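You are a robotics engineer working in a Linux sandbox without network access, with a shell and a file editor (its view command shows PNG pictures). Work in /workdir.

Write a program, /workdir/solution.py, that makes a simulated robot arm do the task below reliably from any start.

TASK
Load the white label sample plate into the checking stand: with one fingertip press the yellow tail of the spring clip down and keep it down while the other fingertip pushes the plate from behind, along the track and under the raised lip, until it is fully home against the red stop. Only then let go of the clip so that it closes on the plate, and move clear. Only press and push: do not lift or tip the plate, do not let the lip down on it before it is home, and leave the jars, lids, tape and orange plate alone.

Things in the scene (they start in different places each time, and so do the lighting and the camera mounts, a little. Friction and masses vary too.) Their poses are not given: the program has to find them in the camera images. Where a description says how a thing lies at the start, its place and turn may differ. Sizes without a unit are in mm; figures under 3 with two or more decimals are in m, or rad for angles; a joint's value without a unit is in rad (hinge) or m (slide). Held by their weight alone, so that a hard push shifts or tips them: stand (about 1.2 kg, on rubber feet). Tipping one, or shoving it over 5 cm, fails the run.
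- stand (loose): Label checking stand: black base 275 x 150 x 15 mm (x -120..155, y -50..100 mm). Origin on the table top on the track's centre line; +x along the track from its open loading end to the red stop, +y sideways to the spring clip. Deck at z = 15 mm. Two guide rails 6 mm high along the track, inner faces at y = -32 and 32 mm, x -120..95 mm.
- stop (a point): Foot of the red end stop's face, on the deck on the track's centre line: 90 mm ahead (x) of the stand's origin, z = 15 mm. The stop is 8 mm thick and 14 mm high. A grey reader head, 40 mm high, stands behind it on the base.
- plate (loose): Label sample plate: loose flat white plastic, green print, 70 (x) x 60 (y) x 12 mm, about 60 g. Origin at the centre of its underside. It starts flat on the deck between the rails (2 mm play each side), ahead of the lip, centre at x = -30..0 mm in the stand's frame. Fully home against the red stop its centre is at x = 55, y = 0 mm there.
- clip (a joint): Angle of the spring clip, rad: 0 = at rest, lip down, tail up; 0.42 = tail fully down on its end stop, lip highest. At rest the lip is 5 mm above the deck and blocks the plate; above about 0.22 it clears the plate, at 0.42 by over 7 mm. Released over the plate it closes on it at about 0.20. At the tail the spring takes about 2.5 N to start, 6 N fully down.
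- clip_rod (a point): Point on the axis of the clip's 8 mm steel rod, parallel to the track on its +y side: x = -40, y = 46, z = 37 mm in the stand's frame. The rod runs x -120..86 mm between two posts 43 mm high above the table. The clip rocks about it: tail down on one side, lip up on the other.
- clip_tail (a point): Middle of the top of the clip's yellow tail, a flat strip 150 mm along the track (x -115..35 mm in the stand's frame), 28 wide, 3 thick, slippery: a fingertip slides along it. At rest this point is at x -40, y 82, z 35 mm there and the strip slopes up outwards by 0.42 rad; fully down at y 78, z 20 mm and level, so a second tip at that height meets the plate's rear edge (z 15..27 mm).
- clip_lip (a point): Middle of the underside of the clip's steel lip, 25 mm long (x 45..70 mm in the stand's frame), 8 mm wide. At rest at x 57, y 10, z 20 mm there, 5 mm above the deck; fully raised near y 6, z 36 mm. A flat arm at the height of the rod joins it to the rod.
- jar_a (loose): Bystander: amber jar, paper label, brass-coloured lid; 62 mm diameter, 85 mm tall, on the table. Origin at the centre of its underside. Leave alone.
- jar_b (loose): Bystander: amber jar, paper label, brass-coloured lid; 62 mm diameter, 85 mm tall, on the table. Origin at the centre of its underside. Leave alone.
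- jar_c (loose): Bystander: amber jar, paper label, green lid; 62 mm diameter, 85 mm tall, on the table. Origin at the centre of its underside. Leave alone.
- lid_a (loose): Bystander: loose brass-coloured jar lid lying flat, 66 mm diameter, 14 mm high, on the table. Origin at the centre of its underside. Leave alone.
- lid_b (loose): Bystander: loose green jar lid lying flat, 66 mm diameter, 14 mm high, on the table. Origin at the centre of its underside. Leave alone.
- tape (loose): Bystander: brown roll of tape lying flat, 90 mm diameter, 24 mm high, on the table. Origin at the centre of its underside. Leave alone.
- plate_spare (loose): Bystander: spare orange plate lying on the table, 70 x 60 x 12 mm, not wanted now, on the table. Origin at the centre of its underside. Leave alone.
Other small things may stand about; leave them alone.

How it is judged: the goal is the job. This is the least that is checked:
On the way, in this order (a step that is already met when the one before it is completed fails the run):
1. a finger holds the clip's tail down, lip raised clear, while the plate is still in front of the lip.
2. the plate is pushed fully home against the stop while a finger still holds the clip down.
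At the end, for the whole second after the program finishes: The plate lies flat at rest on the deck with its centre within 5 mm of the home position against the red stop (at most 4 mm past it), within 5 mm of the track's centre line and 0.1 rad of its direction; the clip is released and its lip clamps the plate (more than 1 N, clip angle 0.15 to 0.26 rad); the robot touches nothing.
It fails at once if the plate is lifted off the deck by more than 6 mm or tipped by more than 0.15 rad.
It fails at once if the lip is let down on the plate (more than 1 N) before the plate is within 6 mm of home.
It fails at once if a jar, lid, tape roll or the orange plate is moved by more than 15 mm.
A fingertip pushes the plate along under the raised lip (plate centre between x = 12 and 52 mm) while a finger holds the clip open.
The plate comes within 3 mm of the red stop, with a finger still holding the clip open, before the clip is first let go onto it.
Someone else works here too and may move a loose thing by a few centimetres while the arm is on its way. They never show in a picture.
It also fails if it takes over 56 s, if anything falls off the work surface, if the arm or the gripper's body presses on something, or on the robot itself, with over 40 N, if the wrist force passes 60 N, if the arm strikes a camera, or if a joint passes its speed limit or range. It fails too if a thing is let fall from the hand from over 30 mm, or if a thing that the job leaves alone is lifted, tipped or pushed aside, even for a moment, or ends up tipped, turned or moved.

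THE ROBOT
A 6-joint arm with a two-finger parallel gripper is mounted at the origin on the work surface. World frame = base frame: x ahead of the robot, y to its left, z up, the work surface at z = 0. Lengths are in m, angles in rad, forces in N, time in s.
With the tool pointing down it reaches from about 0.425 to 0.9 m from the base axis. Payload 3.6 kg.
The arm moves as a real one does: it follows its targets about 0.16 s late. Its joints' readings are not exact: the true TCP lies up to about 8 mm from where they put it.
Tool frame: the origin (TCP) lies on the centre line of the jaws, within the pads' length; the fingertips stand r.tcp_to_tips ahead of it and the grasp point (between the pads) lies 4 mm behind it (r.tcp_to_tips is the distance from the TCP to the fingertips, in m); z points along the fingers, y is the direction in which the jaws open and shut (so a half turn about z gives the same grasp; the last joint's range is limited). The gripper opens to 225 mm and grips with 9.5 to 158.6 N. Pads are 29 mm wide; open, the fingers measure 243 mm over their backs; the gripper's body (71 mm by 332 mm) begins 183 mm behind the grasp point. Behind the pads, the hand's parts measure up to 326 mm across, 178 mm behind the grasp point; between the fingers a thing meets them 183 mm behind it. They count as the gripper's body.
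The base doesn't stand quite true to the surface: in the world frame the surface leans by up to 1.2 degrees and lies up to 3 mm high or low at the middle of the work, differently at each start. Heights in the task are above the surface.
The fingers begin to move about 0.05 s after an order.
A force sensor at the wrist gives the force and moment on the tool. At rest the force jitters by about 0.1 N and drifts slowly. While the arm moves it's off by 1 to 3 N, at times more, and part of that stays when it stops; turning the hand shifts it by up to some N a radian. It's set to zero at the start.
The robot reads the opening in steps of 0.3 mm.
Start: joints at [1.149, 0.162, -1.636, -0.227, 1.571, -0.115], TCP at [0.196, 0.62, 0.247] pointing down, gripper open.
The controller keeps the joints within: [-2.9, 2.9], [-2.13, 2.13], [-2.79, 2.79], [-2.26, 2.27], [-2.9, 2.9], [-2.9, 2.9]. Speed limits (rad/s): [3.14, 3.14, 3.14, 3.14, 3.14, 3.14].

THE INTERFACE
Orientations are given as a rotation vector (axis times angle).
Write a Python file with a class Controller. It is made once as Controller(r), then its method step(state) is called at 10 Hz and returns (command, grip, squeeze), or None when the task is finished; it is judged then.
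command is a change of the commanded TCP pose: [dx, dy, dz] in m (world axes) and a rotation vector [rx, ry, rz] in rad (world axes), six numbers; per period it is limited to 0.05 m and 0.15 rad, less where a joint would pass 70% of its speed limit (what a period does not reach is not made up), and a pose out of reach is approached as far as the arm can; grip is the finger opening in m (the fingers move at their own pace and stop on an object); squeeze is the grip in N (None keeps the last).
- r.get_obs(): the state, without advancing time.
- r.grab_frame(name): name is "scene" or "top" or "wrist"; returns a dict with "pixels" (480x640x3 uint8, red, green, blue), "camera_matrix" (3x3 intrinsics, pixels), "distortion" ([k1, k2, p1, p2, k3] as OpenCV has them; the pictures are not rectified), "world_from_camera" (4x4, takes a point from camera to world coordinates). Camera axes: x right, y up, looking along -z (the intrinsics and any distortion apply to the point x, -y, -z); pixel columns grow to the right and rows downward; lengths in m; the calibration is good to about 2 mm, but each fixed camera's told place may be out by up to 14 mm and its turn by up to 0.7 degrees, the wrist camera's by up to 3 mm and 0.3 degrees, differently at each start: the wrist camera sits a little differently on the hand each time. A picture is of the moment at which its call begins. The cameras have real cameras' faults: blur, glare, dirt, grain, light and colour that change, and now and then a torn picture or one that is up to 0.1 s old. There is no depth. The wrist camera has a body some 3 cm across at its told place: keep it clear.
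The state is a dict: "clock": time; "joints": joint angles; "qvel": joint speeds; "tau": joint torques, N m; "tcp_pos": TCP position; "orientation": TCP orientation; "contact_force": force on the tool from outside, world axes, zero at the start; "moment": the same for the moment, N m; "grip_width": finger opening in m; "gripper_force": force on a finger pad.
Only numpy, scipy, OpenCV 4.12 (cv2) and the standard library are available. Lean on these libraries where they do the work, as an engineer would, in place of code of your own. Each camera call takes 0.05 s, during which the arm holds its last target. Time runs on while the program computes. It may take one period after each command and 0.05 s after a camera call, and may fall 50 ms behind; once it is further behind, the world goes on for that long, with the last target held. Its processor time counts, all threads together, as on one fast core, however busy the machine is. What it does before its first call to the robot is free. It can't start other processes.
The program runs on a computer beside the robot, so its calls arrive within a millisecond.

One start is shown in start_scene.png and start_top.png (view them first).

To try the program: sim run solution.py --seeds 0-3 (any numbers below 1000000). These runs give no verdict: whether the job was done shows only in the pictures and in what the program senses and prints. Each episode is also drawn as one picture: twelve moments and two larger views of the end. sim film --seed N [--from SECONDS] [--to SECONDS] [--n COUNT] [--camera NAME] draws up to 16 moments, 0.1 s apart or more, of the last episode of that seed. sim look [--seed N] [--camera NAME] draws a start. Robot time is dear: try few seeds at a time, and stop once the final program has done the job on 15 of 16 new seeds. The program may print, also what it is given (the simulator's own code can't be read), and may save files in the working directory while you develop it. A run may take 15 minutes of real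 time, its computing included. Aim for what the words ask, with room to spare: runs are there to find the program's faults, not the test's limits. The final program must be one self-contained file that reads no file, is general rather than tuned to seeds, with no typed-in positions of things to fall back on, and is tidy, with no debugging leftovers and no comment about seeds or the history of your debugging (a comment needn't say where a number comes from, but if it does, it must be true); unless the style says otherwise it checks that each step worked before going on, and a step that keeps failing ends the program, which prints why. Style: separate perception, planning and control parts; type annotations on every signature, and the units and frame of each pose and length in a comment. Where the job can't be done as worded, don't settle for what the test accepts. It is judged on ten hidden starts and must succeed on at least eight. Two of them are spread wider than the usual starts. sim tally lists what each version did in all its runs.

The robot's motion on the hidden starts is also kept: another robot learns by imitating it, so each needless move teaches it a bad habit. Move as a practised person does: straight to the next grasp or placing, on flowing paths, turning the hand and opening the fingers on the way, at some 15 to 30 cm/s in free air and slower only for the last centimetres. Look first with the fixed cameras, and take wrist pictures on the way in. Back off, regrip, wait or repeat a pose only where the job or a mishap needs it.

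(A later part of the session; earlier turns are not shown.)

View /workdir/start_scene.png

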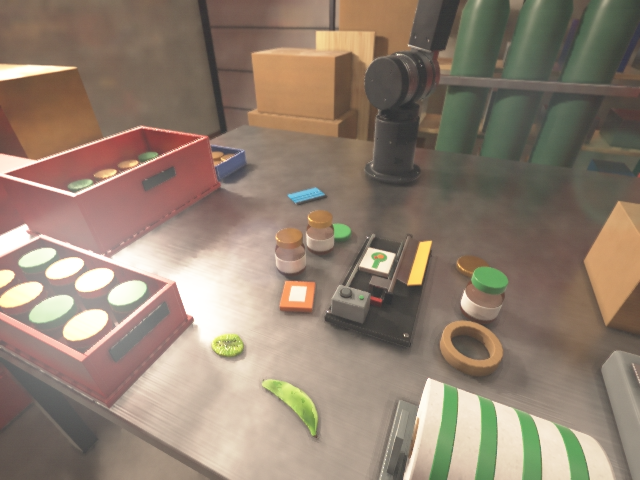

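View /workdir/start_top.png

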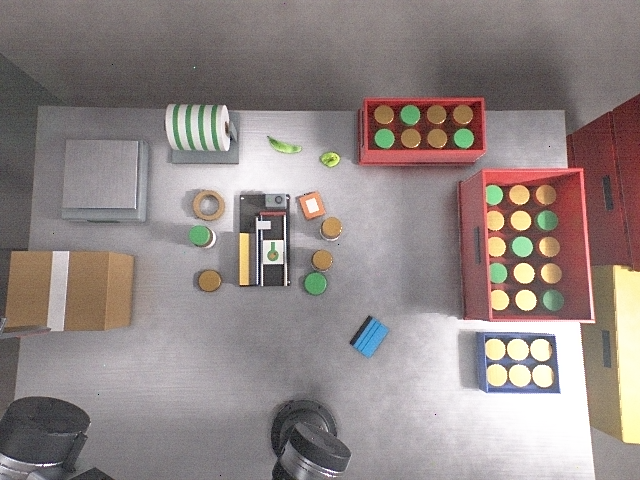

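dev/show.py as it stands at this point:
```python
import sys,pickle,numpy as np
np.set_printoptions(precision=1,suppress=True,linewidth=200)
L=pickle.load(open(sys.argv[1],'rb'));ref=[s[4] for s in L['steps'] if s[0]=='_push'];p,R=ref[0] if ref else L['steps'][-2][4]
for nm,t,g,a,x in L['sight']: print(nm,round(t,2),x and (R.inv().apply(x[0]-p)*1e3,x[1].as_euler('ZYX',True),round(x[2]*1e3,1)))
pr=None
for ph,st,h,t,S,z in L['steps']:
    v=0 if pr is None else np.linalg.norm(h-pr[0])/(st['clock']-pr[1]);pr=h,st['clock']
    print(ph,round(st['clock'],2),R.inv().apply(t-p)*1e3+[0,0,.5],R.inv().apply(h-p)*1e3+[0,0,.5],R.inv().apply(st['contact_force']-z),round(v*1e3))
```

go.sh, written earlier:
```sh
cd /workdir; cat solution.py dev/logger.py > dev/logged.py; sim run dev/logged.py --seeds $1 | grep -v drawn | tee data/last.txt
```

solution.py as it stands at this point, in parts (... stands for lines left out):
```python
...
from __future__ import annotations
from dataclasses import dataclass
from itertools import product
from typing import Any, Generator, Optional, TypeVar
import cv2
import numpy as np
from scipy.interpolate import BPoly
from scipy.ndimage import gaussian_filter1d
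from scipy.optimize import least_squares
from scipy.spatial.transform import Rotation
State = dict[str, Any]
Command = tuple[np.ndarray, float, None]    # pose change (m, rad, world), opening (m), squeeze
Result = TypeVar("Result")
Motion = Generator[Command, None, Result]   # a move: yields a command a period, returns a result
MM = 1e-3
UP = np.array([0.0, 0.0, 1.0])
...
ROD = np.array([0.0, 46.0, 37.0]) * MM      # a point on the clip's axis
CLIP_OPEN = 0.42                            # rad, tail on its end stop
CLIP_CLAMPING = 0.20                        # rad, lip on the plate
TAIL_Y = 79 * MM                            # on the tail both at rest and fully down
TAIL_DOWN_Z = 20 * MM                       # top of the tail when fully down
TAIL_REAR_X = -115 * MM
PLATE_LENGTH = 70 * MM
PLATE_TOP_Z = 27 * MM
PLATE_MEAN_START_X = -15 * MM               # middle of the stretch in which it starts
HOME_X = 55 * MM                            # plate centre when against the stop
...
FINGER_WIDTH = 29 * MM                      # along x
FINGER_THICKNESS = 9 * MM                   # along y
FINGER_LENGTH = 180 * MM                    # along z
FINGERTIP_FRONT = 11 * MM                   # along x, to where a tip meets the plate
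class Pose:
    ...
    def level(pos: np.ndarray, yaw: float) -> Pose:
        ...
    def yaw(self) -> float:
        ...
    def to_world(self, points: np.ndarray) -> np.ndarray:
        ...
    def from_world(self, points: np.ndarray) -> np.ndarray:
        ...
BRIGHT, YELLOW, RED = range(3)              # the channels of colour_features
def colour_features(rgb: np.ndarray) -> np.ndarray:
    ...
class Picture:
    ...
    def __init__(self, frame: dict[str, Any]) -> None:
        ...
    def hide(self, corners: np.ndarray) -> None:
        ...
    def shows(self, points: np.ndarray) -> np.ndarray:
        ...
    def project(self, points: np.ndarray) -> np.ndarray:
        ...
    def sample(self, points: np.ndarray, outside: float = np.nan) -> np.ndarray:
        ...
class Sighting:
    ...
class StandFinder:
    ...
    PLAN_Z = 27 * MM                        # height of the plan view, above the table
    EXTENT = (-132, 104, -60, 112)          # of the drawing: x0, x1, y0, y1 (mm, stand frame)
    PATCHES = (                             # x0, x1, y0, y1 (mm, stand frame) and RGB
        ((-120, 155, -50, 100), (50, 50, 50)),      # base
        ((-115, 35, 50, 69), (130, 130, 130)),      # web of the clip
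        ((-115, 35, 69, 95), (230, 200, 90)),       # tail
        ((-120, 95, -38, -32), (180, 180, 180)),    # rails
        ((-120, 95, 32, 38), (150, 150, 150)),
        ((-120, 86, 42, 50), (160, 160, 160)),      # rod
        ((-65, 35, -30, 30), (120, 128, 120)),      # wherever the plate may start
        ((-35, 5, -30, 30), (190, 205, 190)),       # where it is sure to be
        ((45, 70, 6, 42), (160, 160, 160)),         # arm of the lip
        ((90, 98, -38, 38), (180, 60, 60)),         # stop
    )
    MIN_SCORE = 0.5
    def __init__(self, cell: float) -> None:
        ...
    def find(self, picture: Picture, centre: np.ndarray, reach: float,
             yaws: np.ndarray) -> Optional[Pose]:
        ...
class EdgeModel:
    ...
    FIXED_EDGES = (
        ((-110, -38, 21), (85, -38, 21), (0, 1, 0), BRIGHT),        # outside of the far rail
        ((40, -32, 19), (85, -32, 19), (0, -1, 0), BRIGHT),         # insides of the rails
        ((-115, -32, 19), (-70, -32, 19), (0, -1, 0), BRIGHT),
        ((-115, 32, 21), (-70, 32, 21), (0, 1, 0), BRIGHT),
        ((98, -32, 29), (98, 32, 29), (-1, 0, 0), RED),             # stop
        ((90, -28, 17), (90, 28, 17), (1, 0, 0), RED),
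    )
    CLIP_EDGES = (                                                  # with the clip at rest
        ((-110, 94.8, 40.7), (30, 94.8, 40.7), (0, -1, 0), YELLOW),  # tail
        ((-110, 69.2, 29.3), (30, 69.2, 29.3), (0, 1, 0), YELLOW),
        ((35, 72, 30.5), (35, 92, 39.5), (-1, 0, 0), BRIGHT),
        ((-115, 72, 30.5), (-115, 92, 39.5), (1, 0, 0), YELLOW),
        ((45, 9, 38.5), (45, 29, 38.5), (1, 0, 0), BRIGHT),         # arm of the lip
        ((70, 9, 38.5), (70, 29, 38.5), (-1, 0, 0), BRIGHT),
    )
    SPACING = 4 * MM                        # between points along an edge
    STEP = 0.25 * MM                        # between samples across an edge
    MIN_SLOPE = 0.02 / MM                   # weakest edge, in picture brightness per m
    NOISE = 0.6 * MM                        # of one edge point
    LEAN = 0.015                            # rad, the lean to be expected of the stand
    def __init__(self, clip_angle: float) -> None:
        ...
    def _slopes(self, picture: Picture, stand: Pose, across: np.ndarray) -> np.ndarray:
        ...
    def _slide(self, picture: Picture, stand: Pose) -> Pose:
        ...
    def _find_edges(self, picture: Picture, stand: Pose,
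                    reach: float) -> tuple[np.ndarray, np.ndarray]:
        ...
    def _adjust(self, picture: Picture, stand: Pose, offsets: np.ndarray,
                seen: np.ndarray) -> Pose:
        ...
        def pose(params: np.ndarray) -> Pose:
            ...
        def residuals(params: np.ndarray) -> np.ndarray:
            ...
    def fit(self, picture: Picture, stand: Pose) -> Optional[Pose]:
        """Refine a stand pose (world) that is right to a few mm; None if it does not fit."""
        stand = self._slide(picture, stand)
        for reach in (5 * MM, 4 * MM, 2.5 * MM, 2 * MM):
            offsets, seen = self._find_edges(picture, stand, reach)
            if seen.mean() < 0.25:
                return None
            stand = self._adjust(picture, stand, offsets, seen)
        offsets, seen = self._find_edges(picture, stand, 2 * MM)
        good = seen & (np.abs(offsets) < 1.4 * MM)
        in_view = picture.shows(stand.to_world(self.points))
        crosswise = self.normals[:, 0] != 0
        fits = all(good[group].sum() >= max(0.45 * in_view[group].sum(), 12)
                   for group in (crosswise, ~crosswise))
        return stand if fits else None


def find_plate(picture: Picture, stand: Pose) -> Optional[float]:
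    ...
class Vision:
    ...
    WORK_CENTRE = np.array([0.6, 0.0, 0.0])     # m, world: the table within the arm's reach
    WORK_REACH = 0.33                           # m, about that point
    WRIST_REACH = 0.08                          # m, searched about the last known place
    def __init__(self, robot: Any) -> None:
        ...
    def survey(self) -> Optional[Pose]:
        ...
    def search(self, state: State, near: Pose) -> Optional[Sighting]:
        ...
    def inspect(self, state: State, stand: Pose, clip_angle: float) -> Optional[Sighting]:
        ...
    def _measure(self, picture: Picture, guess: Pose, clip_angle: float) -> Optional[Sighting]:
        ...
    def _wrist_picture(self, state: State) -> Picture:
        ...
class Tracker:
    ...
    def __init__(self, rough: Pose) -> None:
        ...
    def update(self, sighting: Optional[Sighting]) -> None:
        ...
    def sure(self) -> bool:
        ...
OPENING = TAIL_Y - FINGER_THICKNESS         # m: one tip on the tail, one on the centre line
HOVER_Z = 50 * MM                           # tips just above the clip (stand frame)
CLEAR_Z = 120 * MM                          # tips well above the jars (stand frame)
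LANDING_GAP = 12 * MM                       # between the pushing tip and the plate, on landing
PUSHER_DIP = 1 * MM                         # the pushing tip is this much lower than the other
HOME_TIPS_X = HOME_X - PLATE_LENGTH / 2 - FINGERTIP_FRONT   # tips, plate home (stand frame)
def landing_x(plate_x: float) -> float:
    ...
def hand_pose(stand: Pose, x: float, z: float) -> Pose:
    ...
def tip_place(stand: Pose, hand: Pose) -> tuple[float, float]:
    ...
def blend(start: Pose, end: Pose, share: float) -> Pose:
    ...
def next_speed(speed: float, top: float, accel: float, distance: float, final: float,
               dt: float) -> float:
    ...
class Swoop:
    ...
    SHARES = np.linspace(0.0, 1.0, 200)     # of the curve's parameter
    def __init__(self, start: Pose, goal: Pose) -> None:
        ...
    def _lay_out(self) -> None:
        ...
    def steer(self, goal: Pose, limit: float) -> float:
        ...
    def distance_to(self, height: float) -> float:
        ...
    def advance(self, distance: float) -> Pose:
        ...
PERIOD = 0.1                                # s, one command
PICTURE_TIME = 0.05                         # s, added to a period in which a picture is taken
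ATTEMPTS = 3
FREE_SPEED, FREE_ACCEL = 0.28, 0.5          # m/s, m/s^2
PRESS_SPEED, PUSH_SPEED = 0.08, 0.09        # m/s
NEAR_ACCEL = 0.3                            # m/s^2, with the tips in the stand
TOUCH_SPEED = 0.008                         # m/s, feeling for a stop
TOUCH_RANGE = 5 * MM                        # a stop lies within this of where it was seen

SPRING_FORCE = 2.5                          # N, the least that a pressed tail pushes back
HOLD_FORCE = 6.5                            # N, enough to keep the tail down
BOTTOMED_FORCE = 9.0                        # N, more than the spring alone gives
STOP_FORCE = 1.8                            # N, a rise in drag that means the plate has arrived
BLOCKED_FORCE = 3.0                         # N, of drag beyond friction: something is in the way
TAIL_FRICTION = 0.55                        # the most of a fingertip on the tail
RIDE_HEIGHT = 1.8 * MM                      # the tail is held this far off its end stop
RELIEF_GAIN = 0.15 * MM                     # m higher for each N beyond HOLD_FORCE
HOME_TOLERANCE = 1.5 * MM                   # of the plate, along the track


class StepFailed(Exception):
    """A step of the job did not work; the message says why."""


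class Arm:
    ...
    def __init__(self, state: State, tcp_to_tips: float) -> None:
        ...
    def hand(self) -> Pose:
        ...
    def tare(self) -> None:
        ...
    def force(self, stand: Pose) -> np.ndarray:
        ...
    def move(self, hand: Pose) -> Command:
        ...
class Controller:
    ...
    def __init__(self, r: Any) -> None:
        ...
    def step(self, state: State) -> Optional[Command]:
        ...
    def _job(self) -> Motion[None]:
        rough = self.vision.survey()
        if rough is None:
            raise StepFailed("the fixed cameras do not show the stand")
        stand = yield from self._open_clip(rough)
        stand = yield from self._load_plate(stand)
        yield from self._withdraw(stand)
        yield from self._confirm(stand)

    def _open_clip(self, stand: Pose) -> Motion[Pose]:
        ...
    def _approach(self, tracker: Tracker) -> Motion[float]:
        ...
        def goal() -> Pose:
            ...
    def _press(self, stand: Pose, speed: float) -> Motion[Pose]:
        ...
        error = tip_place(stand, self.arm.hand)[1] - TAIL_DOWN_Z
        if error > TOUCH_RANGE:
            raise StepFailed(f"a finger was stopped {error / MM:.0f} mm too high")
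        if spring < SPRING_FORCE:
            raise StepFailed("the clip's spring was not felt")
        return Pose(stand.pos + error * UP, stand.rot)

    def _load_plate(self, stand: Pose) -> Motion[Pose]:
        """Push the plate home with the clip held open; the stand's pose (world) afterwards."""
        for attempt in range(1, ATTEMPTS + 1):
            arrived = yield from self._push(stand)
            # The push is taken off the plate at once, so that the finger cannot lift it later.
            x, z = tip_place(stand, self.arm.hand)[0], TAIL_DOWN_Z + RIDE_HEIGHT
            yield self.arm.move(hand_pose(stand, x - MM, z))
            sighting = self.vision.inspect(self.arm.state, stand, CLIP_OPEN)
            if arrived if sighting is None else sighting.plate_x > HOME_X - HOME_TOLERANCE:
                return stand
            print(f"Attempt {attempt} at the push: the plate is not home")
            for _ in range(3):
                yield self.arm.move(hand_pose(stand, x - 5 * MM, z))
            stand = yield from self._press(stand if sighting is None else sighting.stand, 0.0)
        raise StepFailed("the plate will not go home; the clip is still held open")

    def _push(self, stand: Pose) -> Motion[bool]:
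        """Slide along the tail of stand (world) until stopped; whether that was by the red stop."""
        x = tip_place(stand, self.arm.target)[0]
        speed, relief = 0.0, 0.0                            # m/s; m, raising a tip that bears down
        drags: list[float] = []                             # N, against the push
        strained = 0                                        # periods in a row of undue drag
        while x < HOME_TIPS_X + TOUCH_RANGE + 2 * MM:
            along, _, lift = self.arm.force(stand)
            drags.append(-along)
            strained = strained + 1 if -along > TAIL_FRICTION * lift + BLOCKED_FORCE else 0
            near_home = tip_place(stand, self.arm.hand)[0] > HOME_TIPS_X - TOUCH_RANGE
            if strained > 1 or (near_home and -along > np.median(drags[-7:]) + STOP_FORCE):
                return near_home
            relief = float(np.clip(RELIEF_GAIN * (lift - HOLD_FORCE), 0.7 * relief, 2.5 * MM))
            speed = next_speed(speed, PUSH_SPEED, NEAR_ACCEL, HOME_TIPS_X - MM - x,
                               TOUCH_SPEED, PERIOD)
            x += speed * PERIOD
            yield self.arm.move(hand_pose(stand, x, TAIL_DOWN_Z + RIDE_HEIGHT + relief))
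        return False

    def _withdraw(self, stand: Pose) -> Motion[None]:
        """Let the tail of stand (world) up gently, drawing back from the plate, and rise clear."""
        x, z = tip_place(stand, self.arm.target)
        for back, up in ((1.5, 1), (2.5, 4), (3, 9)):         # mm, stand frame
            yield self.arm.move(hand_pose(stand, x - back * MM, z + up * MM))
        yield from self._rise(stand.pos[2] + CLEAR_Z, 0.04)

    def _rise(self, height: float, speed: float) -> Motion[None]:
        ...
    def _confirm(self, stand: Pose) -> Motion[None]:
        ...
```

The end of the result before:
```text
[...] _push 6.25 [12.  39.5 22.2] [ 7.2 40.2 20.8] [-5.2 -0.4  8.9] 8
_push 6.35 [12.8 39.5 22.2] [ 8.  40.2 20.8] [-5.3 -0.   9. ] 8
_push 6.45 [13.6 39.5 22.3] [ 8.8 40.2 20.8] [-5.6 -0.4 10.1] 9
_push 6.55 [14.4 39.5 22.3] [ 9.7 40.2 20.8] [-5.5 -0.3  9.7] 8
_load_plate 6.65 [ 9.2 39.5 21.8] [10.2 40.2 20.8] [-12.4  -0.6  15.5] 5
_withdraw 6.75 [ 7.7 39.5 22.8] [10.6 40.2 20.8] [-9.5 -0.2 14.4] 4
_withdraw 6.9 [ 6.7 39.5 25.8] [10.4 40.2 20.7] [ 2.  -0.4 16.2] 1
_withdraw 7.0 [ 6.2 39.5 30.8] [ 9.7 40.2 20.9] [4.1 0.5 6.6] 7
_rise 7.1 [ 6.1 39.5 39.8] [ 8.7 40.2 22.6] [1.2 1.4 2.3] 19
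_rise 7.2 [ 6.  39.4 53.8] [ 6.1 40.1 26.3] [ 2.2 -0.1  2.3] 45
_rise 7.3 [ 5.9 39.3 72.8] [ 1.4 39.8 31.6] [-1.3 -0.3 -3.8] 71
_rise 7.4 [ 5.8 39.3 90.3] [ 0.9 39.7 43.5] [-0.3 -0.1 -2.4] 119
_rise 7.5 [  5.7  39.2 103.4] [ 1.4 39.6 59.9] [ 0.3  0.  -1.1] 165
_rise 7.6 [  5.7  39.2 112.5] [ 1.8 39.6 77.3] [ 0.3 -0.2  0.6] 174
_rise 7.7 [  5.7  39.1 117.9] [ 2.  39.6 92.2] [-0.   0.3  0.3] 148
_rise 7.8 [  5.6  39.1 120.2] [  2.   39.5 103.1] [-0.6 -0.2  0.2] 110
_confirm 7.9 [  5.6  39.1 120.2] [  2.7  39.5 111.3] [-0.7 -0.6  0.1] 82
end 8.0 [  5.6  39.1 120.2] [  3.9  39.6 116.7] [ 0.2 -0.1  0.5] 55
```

```bash
cd /workdir; python3 - <<'E'
s=open('solution.py').read()
def rep(a,b):
    global s
    assert s.count(a)==1,a
    s=s.replace(a,b)
rep("        return stand if fits else None\n","        upright = np.linalg.norm(stand.rot.apply(UP)[:2]) < 3 * self.LEAN\n        return stand if fits and upright else None\n")
rep("hand_pose(stand, x - MM, z))","hand_pose(stand, x - 3 * MM, z))")
rep("((1.5, 1), (2.5, 4), (3, 9))","((1, 1), (1, 4), (1, 9))")
rep("RIDE_HEIGHT = 1.8","RIDE_HEIGHT = 1.3")
rep("RELIEF_GAIN = 0.15 * MM ","RELIEF_GAIN = 0.2 * MM  ")
rep("0.7 * relief, 2.5 * MM","0.7 * relief, 3 * MM")
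rep("HOME_TOLERANCE = 1.5 * MM ","HOME_TOLERANCE = 2 * MM   ")
open('solution.py','w').write(s)
E
cat > dev/summ.py <<'E'
import sys,pickle,re,numpy as np
np.set_printoptions(precision=1,suppress=True,linewidth=220)
txt=open('data/last.txt').read()
for seed,fn in re.findall(r'seed (\d+): .*?(/workdir/data/r_\d+.pkl)',txt,re.S):
    L=pickle.load(open(fn,'rb'));st=L['steps'];pu=[s for s in st if s[0]=='_push']
    if not pu: print(seed,'no push');continue
    p,R=pu[0][4];T=lambda h:R.inv().apply(h-p)*1e3+[0,0,.5];F=lambda s:R.inv().apply(s[1]['contact_force']-s[5])
    z=[T(s[2])[2] for s in pu[4:]];lp=[s for s in st if s[0]=='_load_plate'][0];se=[x for x in L['sight'] if x[0]=='search'];ins=[x[4] for x in L['sight'] if x[0]=='inspect']
    p0=[s for s in st if s[0]=='_press'][0][4][0]
    print(seed,'xy',p[:2]*1e3,'ypr',R.as_euler('ZYX',True),''.join('.' if x[4] else 'X' for x in se),'toperr',(se[0][2][0]-p)[:2]*1e3,'dz %.1f'%((p-p0)[2]*1e3),'\n    ride %.1f..%.1f'%(min(z),max(z)),'fz %.1f..%.1f'%(min(F(s)[2] for s in pu[4:]),max(F(s)[2] for s in pu[4:])),'strain %.1f'%max(-F(s)[0]-.55*F(s)[2] for s in pu),'stop',T(lp[2]),F(lp),'px %.1f'%(se[-1][4] or [0,0,np.nan])[2].__mul__(1e3),[x and round(x[2]*1e3,1) for x in ins],'shift',ins[-1] and R.inv().apply(ins[-1][0]-p)[:2]*1e3)
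E
sh dev/go.sh 4-11 | grep -v -e printed -e /workdir; python3 dev/summ.py
```

```text
seed 4: ran (9.01 s, 0.06 s of it while the program computed)
  peaks (forces smoothed over 0.04 s; joint_speed as a share of its limit): {'wrist_N': 28.26, 'joint_speed': 0.23}
    Done: the plate is at x = 55.5 mm, clip let go
seed 5: ran (8.21 s, 0.06 s of it while the program computed)
  peaks (forces smoothed over 0.04 s; joint_speed as a share of its limit): {'wrist_N': 26.08, 'joint_speed': 0.34}
    Done: the plate is at x = 55.3 mm, clip let go
seed 6: ran (8.82 s, 0.07 s of it while the program computed)
  peaks (forces smoothed over 0.04 s; joint_speed as a share of its limit): {'wrist_N': 24.6, 'joint_speed': 0.34}
    Done: the plate is at x = 55.8 mm, clip let go
seed 7: ran (8.8 s, 0.05 s of it while the program computed)
  peaks (forces smoothed over 0.04 s; joint_speed as a share of its limit): {'wrist_N': 24.25, 'joint_speed': 0.35}
    Done: the plate is at x = 55.3 mm, clip let go
seed 8: ran (8.71 s, 0.06 s of it while the program computed)
  peaks (forces smoothed over 0.04 s; joint_speed as a share of its limit): {'wrist_N': 21.53, 'joint_speed': 0.33}
    Done: the plate is at x = 55.3 mm, clip let go
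seed 9: ran (9.16 s, 0.06 s of it while the program computed)
  peaks (forces smoothed over 0.04 s; joint_speed as a share of its limit): {'wrist_N': 25.16, 'joint_speed': 0.28}
    Done: the plate is at x = 55.8 mm, clip let go
seed 10: ran (8.7 s, 0.05 s of it while the program computed)
  peaks (forces smoothed over 0.04 s; joint_speed as a share of its limit): {'wrist_N': 23.81, 'joint_speed': 0.29}
    Done: the plate is at x = 55.3 mm, clip let go
seed 11: ran (8.25 s, 0.05 s of it while the program computed)
  peaks (forces smoothed over 0.04 s; joint_speed as a share of its limit): {'wrist_N': 26.08, 'joint_speed': 0.36}
    Attempt 1 at the push: the plate is not home
    Giving up: the clip's spring was not felt
8 run
4 xy [606.7 -76.6] ypr [-16.1   0.   -0.3] XX...... toperr [-8.  -3.4] dz -0.0 
    ride 19.8..22.4 fz 3.9..5.6 strain 1.6 stop [ 6.8 40.  19.8] [-4.8 -0.4  7.8] px -11.7 [55.0, 55.5] shift [ 0.  -0.2]
5 xy [463.6  80.1] ypr [12.2  0.7 -0.2] ........ toperr [ 8.8 -6.5] dz 0.8 
    ride 20.2..23.5 fz 4.6..21.0 strain 2.5 stop [ 5.7 37.3 21.7] [-13.5   1.2  15.8] px -22.2 [55.8, 55.3] shift [1.  0.4]
6 xy [515.   18.2] ypr [-4.4  0.5 -0.1] ........ toperr [ 4.  -9.2] dz -3.0 
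    ride 19.9..22.3 fz 4.2..5.2 strain 0.9 stop [ 7.7 40.4 19.9] [-5.   0.1  7.5] px -0.2 [55.0, 55.8] shift [0.  0.5]
7 xy [465.3 -63.4] ypr [-13.7  -1.2   0.2] X....... toperr [ 7.3 -9.2] dz -1.4 
    ride 21.9..22.6 fz 3.8..6.7 strain 2.2 stop [ 8.2 39.9 21.6] [-11.9  -1.   13.9] px -17.7 [57.0, 55.3] shift [-0.2 -0.5]
8 xy [528.5  94.2] ypr [11.9  0.2 -0.6] ........ toperr [ 13.9 -12.9] dz -2.4 
    ride 19.8..21.9 fz 4.2..5.1 strain 1.7 stop [ 8.4 37.6 19.8] [-5.5  0.4  7.8] px -3.5 [None, 55.3] shift [ 0.2 -0.3]
9 xy [559.7 -57. ] ypr [ 5.3  1.  -0.7] ....... toperr [20.7 -0.9] dz -3.6 
    ride 20.3..22.2 fz 4.7..10.0 strain 1.9 stop [ 6.4 37.6 20.3] [-7.  -0.1 11.4] px -5.7 [None, 55.8] shift [ 0.7 -0.2]
10 xy [583.8 -37.5] ypr [-13.4  -0.1   0.1] ..X..... toperr [  8.5 -10.4] dz -0.4 
    ride 22.0..22.3 fz 2.9..4.1 strain 1.2 stop [ 8.9 40.3 21.9] [-5.4 -0.3  6. ] px -15.0 [56.8, 55.3] shift [-0.1 -0.1]
11 xy [470.2 -49.8] ypr [-18.7   0.4  -0.2] ........ toperr [-4.4 -9.1] dz -3.4 
    ride 21.1..22.3 fz 4.5..13.0 strain 1.9 stop [ 7.4 40.5 21.5] [-7.6 -0.3 13.2] px -23.7 [52.0] shift [ 1.6 -1. ]
```

```bash
cd /workdir; F=($(grep -o '/workdir/data/r_.*' data/last.txt)); for i in 7 1; do python3 dev/show.py ${F[$i]} | grep -v -e _approach -e _rise; done; cat > dev/insp.py <<'E'
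import sys,pickle;sys.path.insert(0,'.')
from solution import *
class R:
    tcp_to_tips=.008
    def grab_frame(s,n): return s.f
r=R();V=Vision(r);ims=[]
for fn in sys.argv[1:]:
    L=pickle.load(open(fn,'rb'));W=[f for f in L['frames'] if f[0]=='wrist']
    for (n,f,st),(nm,t,g,a,x) in zip(W,L['sight']):
        if nm!='inspect' or a[0]<.4: continue
        r.f=f;g=Pose(*g);P=V._wrist_picture(st);E=V.models[a[0]];s=E.fit(P,g)
        print(s and (g.from_world(s.pos)*1e3).round(1),s and (g.rot.inv()*s.rot).as_euler('ZYX',True).round(1),s and find_plate(P,s),find_plate(P,g))
        im=f['pixels'].astype(float);im=(im*240/np.percentile(im,99)).clip(0,255).astype(np.uint8);im=cv2.resize(im[:400,200:480],None,fx=2,fy=2)
        for u in P.project((s or g).to_world(E.points)): cv2.circle(im,tuple(((u-[200,0])*2+.5).round().astype(int).tolist()),1,(0,0,255),-1)
        ims.append(im)
ims=ims[:8];ims+=[ims[0]*0]*(-len(ims)%4);cv2.imwrite('pics/z.png',np.vstack([np.hstack(ims[i:i+4]) for i in range(0,len(ims),4)])[...,::-1])
E
python3 dev/insp.py ${F[@]}
```

View /workdir/pics/z.png

```text
search 2.1 (array([-1.9, -5.3,  2.8]), array([-19.5,   0. ,  -2.4]), -24.5)
search 2.25 (array([-1.5, -3.4,  3.3]), array([-19.3,   0. ,  -1.7]), -24.7)
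search 2.4 (array([-1.1, -2.7,  4.1]), array([-19.2,  -0.3,  -1.7]), -24.5)
search 2.55 (array([-0.3, -1.5,  4.4]), array([-18.9,  -0.5,  -2. ]), -25.0)
search 2.7 (array([-0.7,  0.3,  6.9]), array([-18.7,  -0. ,   0. ]), -24.0)
search 2.85 (array([ 0.3, -0.5,  2.9]), array([-18.7,   0.1,  -1.3]), -24.7)
search 3.0 (array([-0. , -0. ,  3.4]), array([-18.7,   0.4,  -0.2]), -24.2)
search 3.15 (array([-0.5,  0.1,  3.6]), array([-18.8,   1.1,   0.1]), -23.7)
inspect 6.6 (array([ 1.6, -1. ,  0.8]), array([-18.6,  -0. ,  -0.1]), 52.0)
_press 3.15 [-83.   39.5  50.1] [-83.5  41.   82. ] [0. 0. 0.] 176
_press 3.3 [-83.   39.5  42.1] [-81.9  39.2  64.7] [0. 0. 0.] 116
_press 3.4 [-83.   39.5  34.3] [-81.5  39.1  57. ] [0. 0. 0.] 77
_press 3.5 [-83.   39.5  29. ] [-81.2  39.   49.2] [0. 0. 0.] 78
_press 3.6 [-83.   39.5  25.9] [-81.2  39.   41.5] [-0.1 -0.1 -0.8] 77
_press 3.7 [-83.   39.5  24.6] [-81.3  39.   35.3] [-0.8  0.3 -0.7] 62
_press 3.8 [-83.   39.5  23.8] [-81.2  38.9  31. ] [-0.3 -3.8  2.5] 43
_press 3.9 [-83.   39.5  23. ] [-81.2  38.8  28.1] [ 0.8 -3.3  3.5] 29
_press 4.0 [-83.   39.5  22.2] [-81.7  39.2  26.2] [ 1.2 -2.8  4.6] 20
_press 4.1 [-83.   39.5  21.4] [-82.   39.5  24.9] [ 1.1 -3.3  4.6] 14
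_press 4.2 [-83.   39.5  20.6] [-82.1  39.5  23.9] [ 0.4 -3.2  4.8] 9
_press 4.3 [-83.   39.5  19.8] [-82.1  39.5  23.1] [ 0.  -2.9  4.9] 8
_press 4.4 [-83.   39.5  19. ] [-82.1  39.5  22.3] [ 0.1 -2.8  5.6] 8
_press 4.5 [-83.   39.5  18.2] [-82.1  39.5  21.5] [-0.1 -2.8  5.7] 8
_press 4.6 [-83.   39.5  17.4] [-82.1  39.5  20.7] [-0.4 -2.1  5.9] 8
_push 4.7 [-80.   39.5  23. ] [-82.   39.5  20. ] [-5.4 -4.  15.1] 7
_push 4.8 [-74.   39.5  24.3] [-81.8  39.6  19.7] [-9.3 -6.  23.4] 4
_push 4.9 [-65.   39.5  23.5] [-82.   39.5  19.9] [-3.6 -3.2 17.7] 3
_push 5.0 [-56.   39.5  22.9] [-80.1  39.8  20.7] [-4.5 -0.2  4.6] 21
_push 5.1 [-47.   39.5  22.4] [-72.1  40.   22.3] [-3.2 -0.2  5. ] 81
_push 5.2 [-38.   39.5  22.1] [-63.8  40.   21.9] [-2.9  0.3  4.5] 83
_push 5.3 [-29.   39.5  21.8] [-55.1  40.   21.4] [-3.2  0.   4.7] 87
_push 5.4 [-20.   39.5  21.7] [-45.9  40.   21.2] [-2.9  0.3  5.1] 93
_push 5.5 [-11.   39.5  21.6] [-36.5  40.1  21.2] [-2.8  0.4  4.9] 94
_push 5.6 [-2.9 39.5 22.2] [-27.4  40.2  21.1] [-6.2 -0.  11.1] 91
_push 5.7 [ 2.8 39.5 22.5] [-18.3  40.4  21.2] [-6.7 -0.7 12.4] 91
_push 5.8 [ 6.2 39.5 22.1] [-10.   40.5  21.4] [-4.  -0.2  8.3] 82
_push 5.9 [ 7.7 39.5 21.9] [-3.6 40.4 21.6] [-2.9  0.3  6.8] 65
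_push 6.0 [ 8.5 39.5 21.9] [ 1.  40.4 21.6] [-4.6  0.1  9.5] 46
_push 6.1 [ 9.3 39.5 22.6] [ 3.7 40.5 21.5] [-6.7 -0.2 13. ] 27
_push 6.2 [10.1 39.5 22.5] [ 5.1 40.5 21.5] [-6.5  0.2 12.3] 14
_push 6.3 [10.9 39.5 22.1] [ 5.9 40.5 21.7] [-4.   0.6  7. ] 8
_push 6.4 [11.7 39.5 21.9] [ 6.6 40.5 21.7] [-4.4  0.2  7.7] 8
_load_plate 6.5 [ 4.4 39.5 21.3] [ 7.4 40.5 21.5] [-7.6 -0.3 13.2] 8
_load_plate 6.6 [ 2.4 39.5 21.3] [ 7.9 40.5 21.4] [-7.9 -0.5 17.6] 5
_load_plate 6.75 [ 2.4 39.5 21.3] [ 7.4 40.4 21.5] [ 6.4  1.8 14.4] 3
_load_plate 6.85 [ 2.4 39.5 21.3] [ 5.9 40.2 21.4] [ 6.8  1.5 15.1] 15
end 6.95 [ 2.4 39.5 21.3] [ 5.1 40.1 21.4] [ 7.1  1.6 15.2] 7
search 1.81 (array([-2.6, -1.2, -2.9]), array([11.7,  0.3, -0.8]), -22.5)
search 1.96 (array([-3.5, -7.5,  3.2]), array([10.9, -0.7,  0.9]), -25.0)
search 2.11 (array([-2.6,  0.2,  1. ]), array([11.6,  0.6, -0.2]), -21.2)
search 2.26 (array([-1.4, -0.4, -0.1]), array([11.7,  0.3, -0.9]), -21.7)
search 2.41 (array([-0.6,  0. ,  0.2]), array([11.9,  0.5, -0.5]), -22.0)
search 2.56 (array([-0.3,  0.1, -0.5]), array([12. ,  0.6, -0.3]), -22.2)
search 2.71 (array([ 0. ,  0. , -0.9]), array([12.2,  0.7, -0.2]), -22.2)
search 2.86 (array([ 0.2, -0.1, -0.8]), array([12.2,  0.8, -0.1]), -22.2)
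inspect 5.61 (array([ 1.4, -0. ,  2.1]), array([12.2,  0.4, -0.1]), 55.8)
inspect 6.86 (array([1. , 0.4, 1.7]), array([12.1, -0.1, -0.4]), 55.3)
_press 2.86 [-80.8  39.5  44.4] [-79.4  42.1  75.3] [0. 0. 0.] 164
_press 3.01 [-80.8  39.5  36.4] [-78.9  40.6  59.2] [0. 0. 0.] 108
_press 3.11 [-80.8  39.5  29. ] [-78.6  39.9  51.7] [0. 0. 0.] 75
_press 3.21 [-80.8  39.5  24.1] [-78.5  39.6  44. ] [ 0.2 -0.2  0.1] 78
_press 3.31 [-80.8  39.5  21.4] [-78.5  39.6  36.5] [-0.2  0.2 -0.3] 74
_press 3.41 [-80.8  39.5  20.3] [-78.3  39.4  30.9] [-2.2 -2.6  2.7] 56
_press 3.51 [-80.8  39.5  19.5] [-78.2  39.3  26.9] [ 0.1 -4.2  4.1] 40
_press 3.61 [-80.8  39.5  18.7] [-78.5  39.4  24.1] [ 1.3 -2.9  4.5] 28
_press 3.71 [-80.8  39.5  17.9] [-78.7  39.4  22.6] [ 1.2 -3.6  5.2] 15
_press 3.81 [-80.8  39.5  17.1] [-78.8  39.4  21.6] [ 0.4 -3.3  5.5] 10
_press 3.91 [-80.8  39.5  16.3] [-78.8  39.4  20.8] [ 0.2 -3.2  5.7] 9
_push 4.01 [-77.8  39.5  21.9] [-78.8  39.4  20. ] [-1.1 -3.6  9.4] 8
_push 4.11 [-71.8  39.5  23.7] [-78.6  39.4  19.6] [-7.5 -3.2 18.7] 4
_push 4.21 [-62.8  39.5  23. ] [-78.7  39.4  19.8] [-1.8 -4.  14.4] 2
_push 4.31 [-53.8  39.5  22.5] [-76.8  39.2  20.8] [-4.4  1.5  4.1] 22
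_push 4.41 [-44.8  39.5  22.1] [-69.1  38.3  22.4] [-2.5  0.2  5.2] 80
_push 4.51 [-35.8  39.5  21.9] [-61.7  38.1  21.6] [-3.6  0.2  4.9] 74
_push 4.61 [-26.8  39.5  21.7] [-53.9  38.1  20.6] [-3.2  0.2  4.7] 78
_push 4.71 [-17.8  39.5  24.2] [-45.3  38.1  20.2] [-12.4   0.4  21. ] 86
_push 4.81 [-8.8 39.5 23.3] [-35.9  38.   20.6] [-9.4  0.9 12.5] 95
_push 4.91 [-1.3 39.5 22.7] [-24.4  37.5  23.1] [-2.1  0.7  4.6] 118
_push 5.01 [ 3.8 39.5 22.3] [-15.3  37.4  23.5] [-2.9  0.   4.6] 91
_push 5.11 [ 6.7 39.5 22. ] [-7.4 37.3 23.1] [-2.1  0.3  4.8] 79
_push 5.21 [ 7.9 39.5 21.8] [-1.3 37.3 22.6] [-2.4 -0.3  5.2] 61
_push 5.31 [ 8.7 39.5 21.6] [ 2.6 37.2 22.3] [-2.3 -0.4  4.6] 40
_push 5.41 [ 9.5 39.5 21.5] [ 4.8 37.2 22. ] [-2.6 -0.1  4.9] 22
_load_plate 5.51 [ 2.7 39.5 21.3] [ 5.7 37.3 21.7] [-13.5   1.2  15.8] 10
_withdraw 5.61 [ 1.7 39.5 22.3] [ 6.1 37.3 21.6] [-11.7  -0.4  14.5] 4
_withdraw 5.76 [ 1.7 39.5 25.3] [ 5.1 37.4 21.6] [ 2.7 -0.3  4.4] 6
_withdraw 5.86 [ 1.7 39.5 30.3] [ 4.5 37.6 22.5] [-0.5  1.7  3.6] 11
_confirm 6.76 [  0.5  39.1 120.2] [ -2.6  38.9 111.2] [-0.6 -0.3 -0. ] 74
end 6.86 [  0.5  39.1 120.2] [ -1.6  38.9 116.3] [0.2 0.7 0.1] 52
[ 0.6 -1.8 -2.1] [-0.2  0.1  0.3] 0.05500000000000012 0.05625000000000012
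[ 1.4 -0.   2.1] [ 0.  -0.3  0.1] 0.05575000000000012 0.05650000000000012
[ 0.5 -1.3  1.8] [-0.3  0.3  0.1] 0.05500000000000012 0.05500000000000012
[0.7 0.5 6.5] [-0.7  1.4 -0.5] 0.05700000000000012 0.05650000000000012
None None None 0.05575000000000012
None None None 0.05525000000000012
[0.7 0.5 5. ] [-0.5  0.4 -0.4] 0.05675000000000012 0.05625000000000012
[ 1.6 -1.   0.8] [ 0.1 -0.4  0.1] 0.052000000000000116 0.05325000000000012
```

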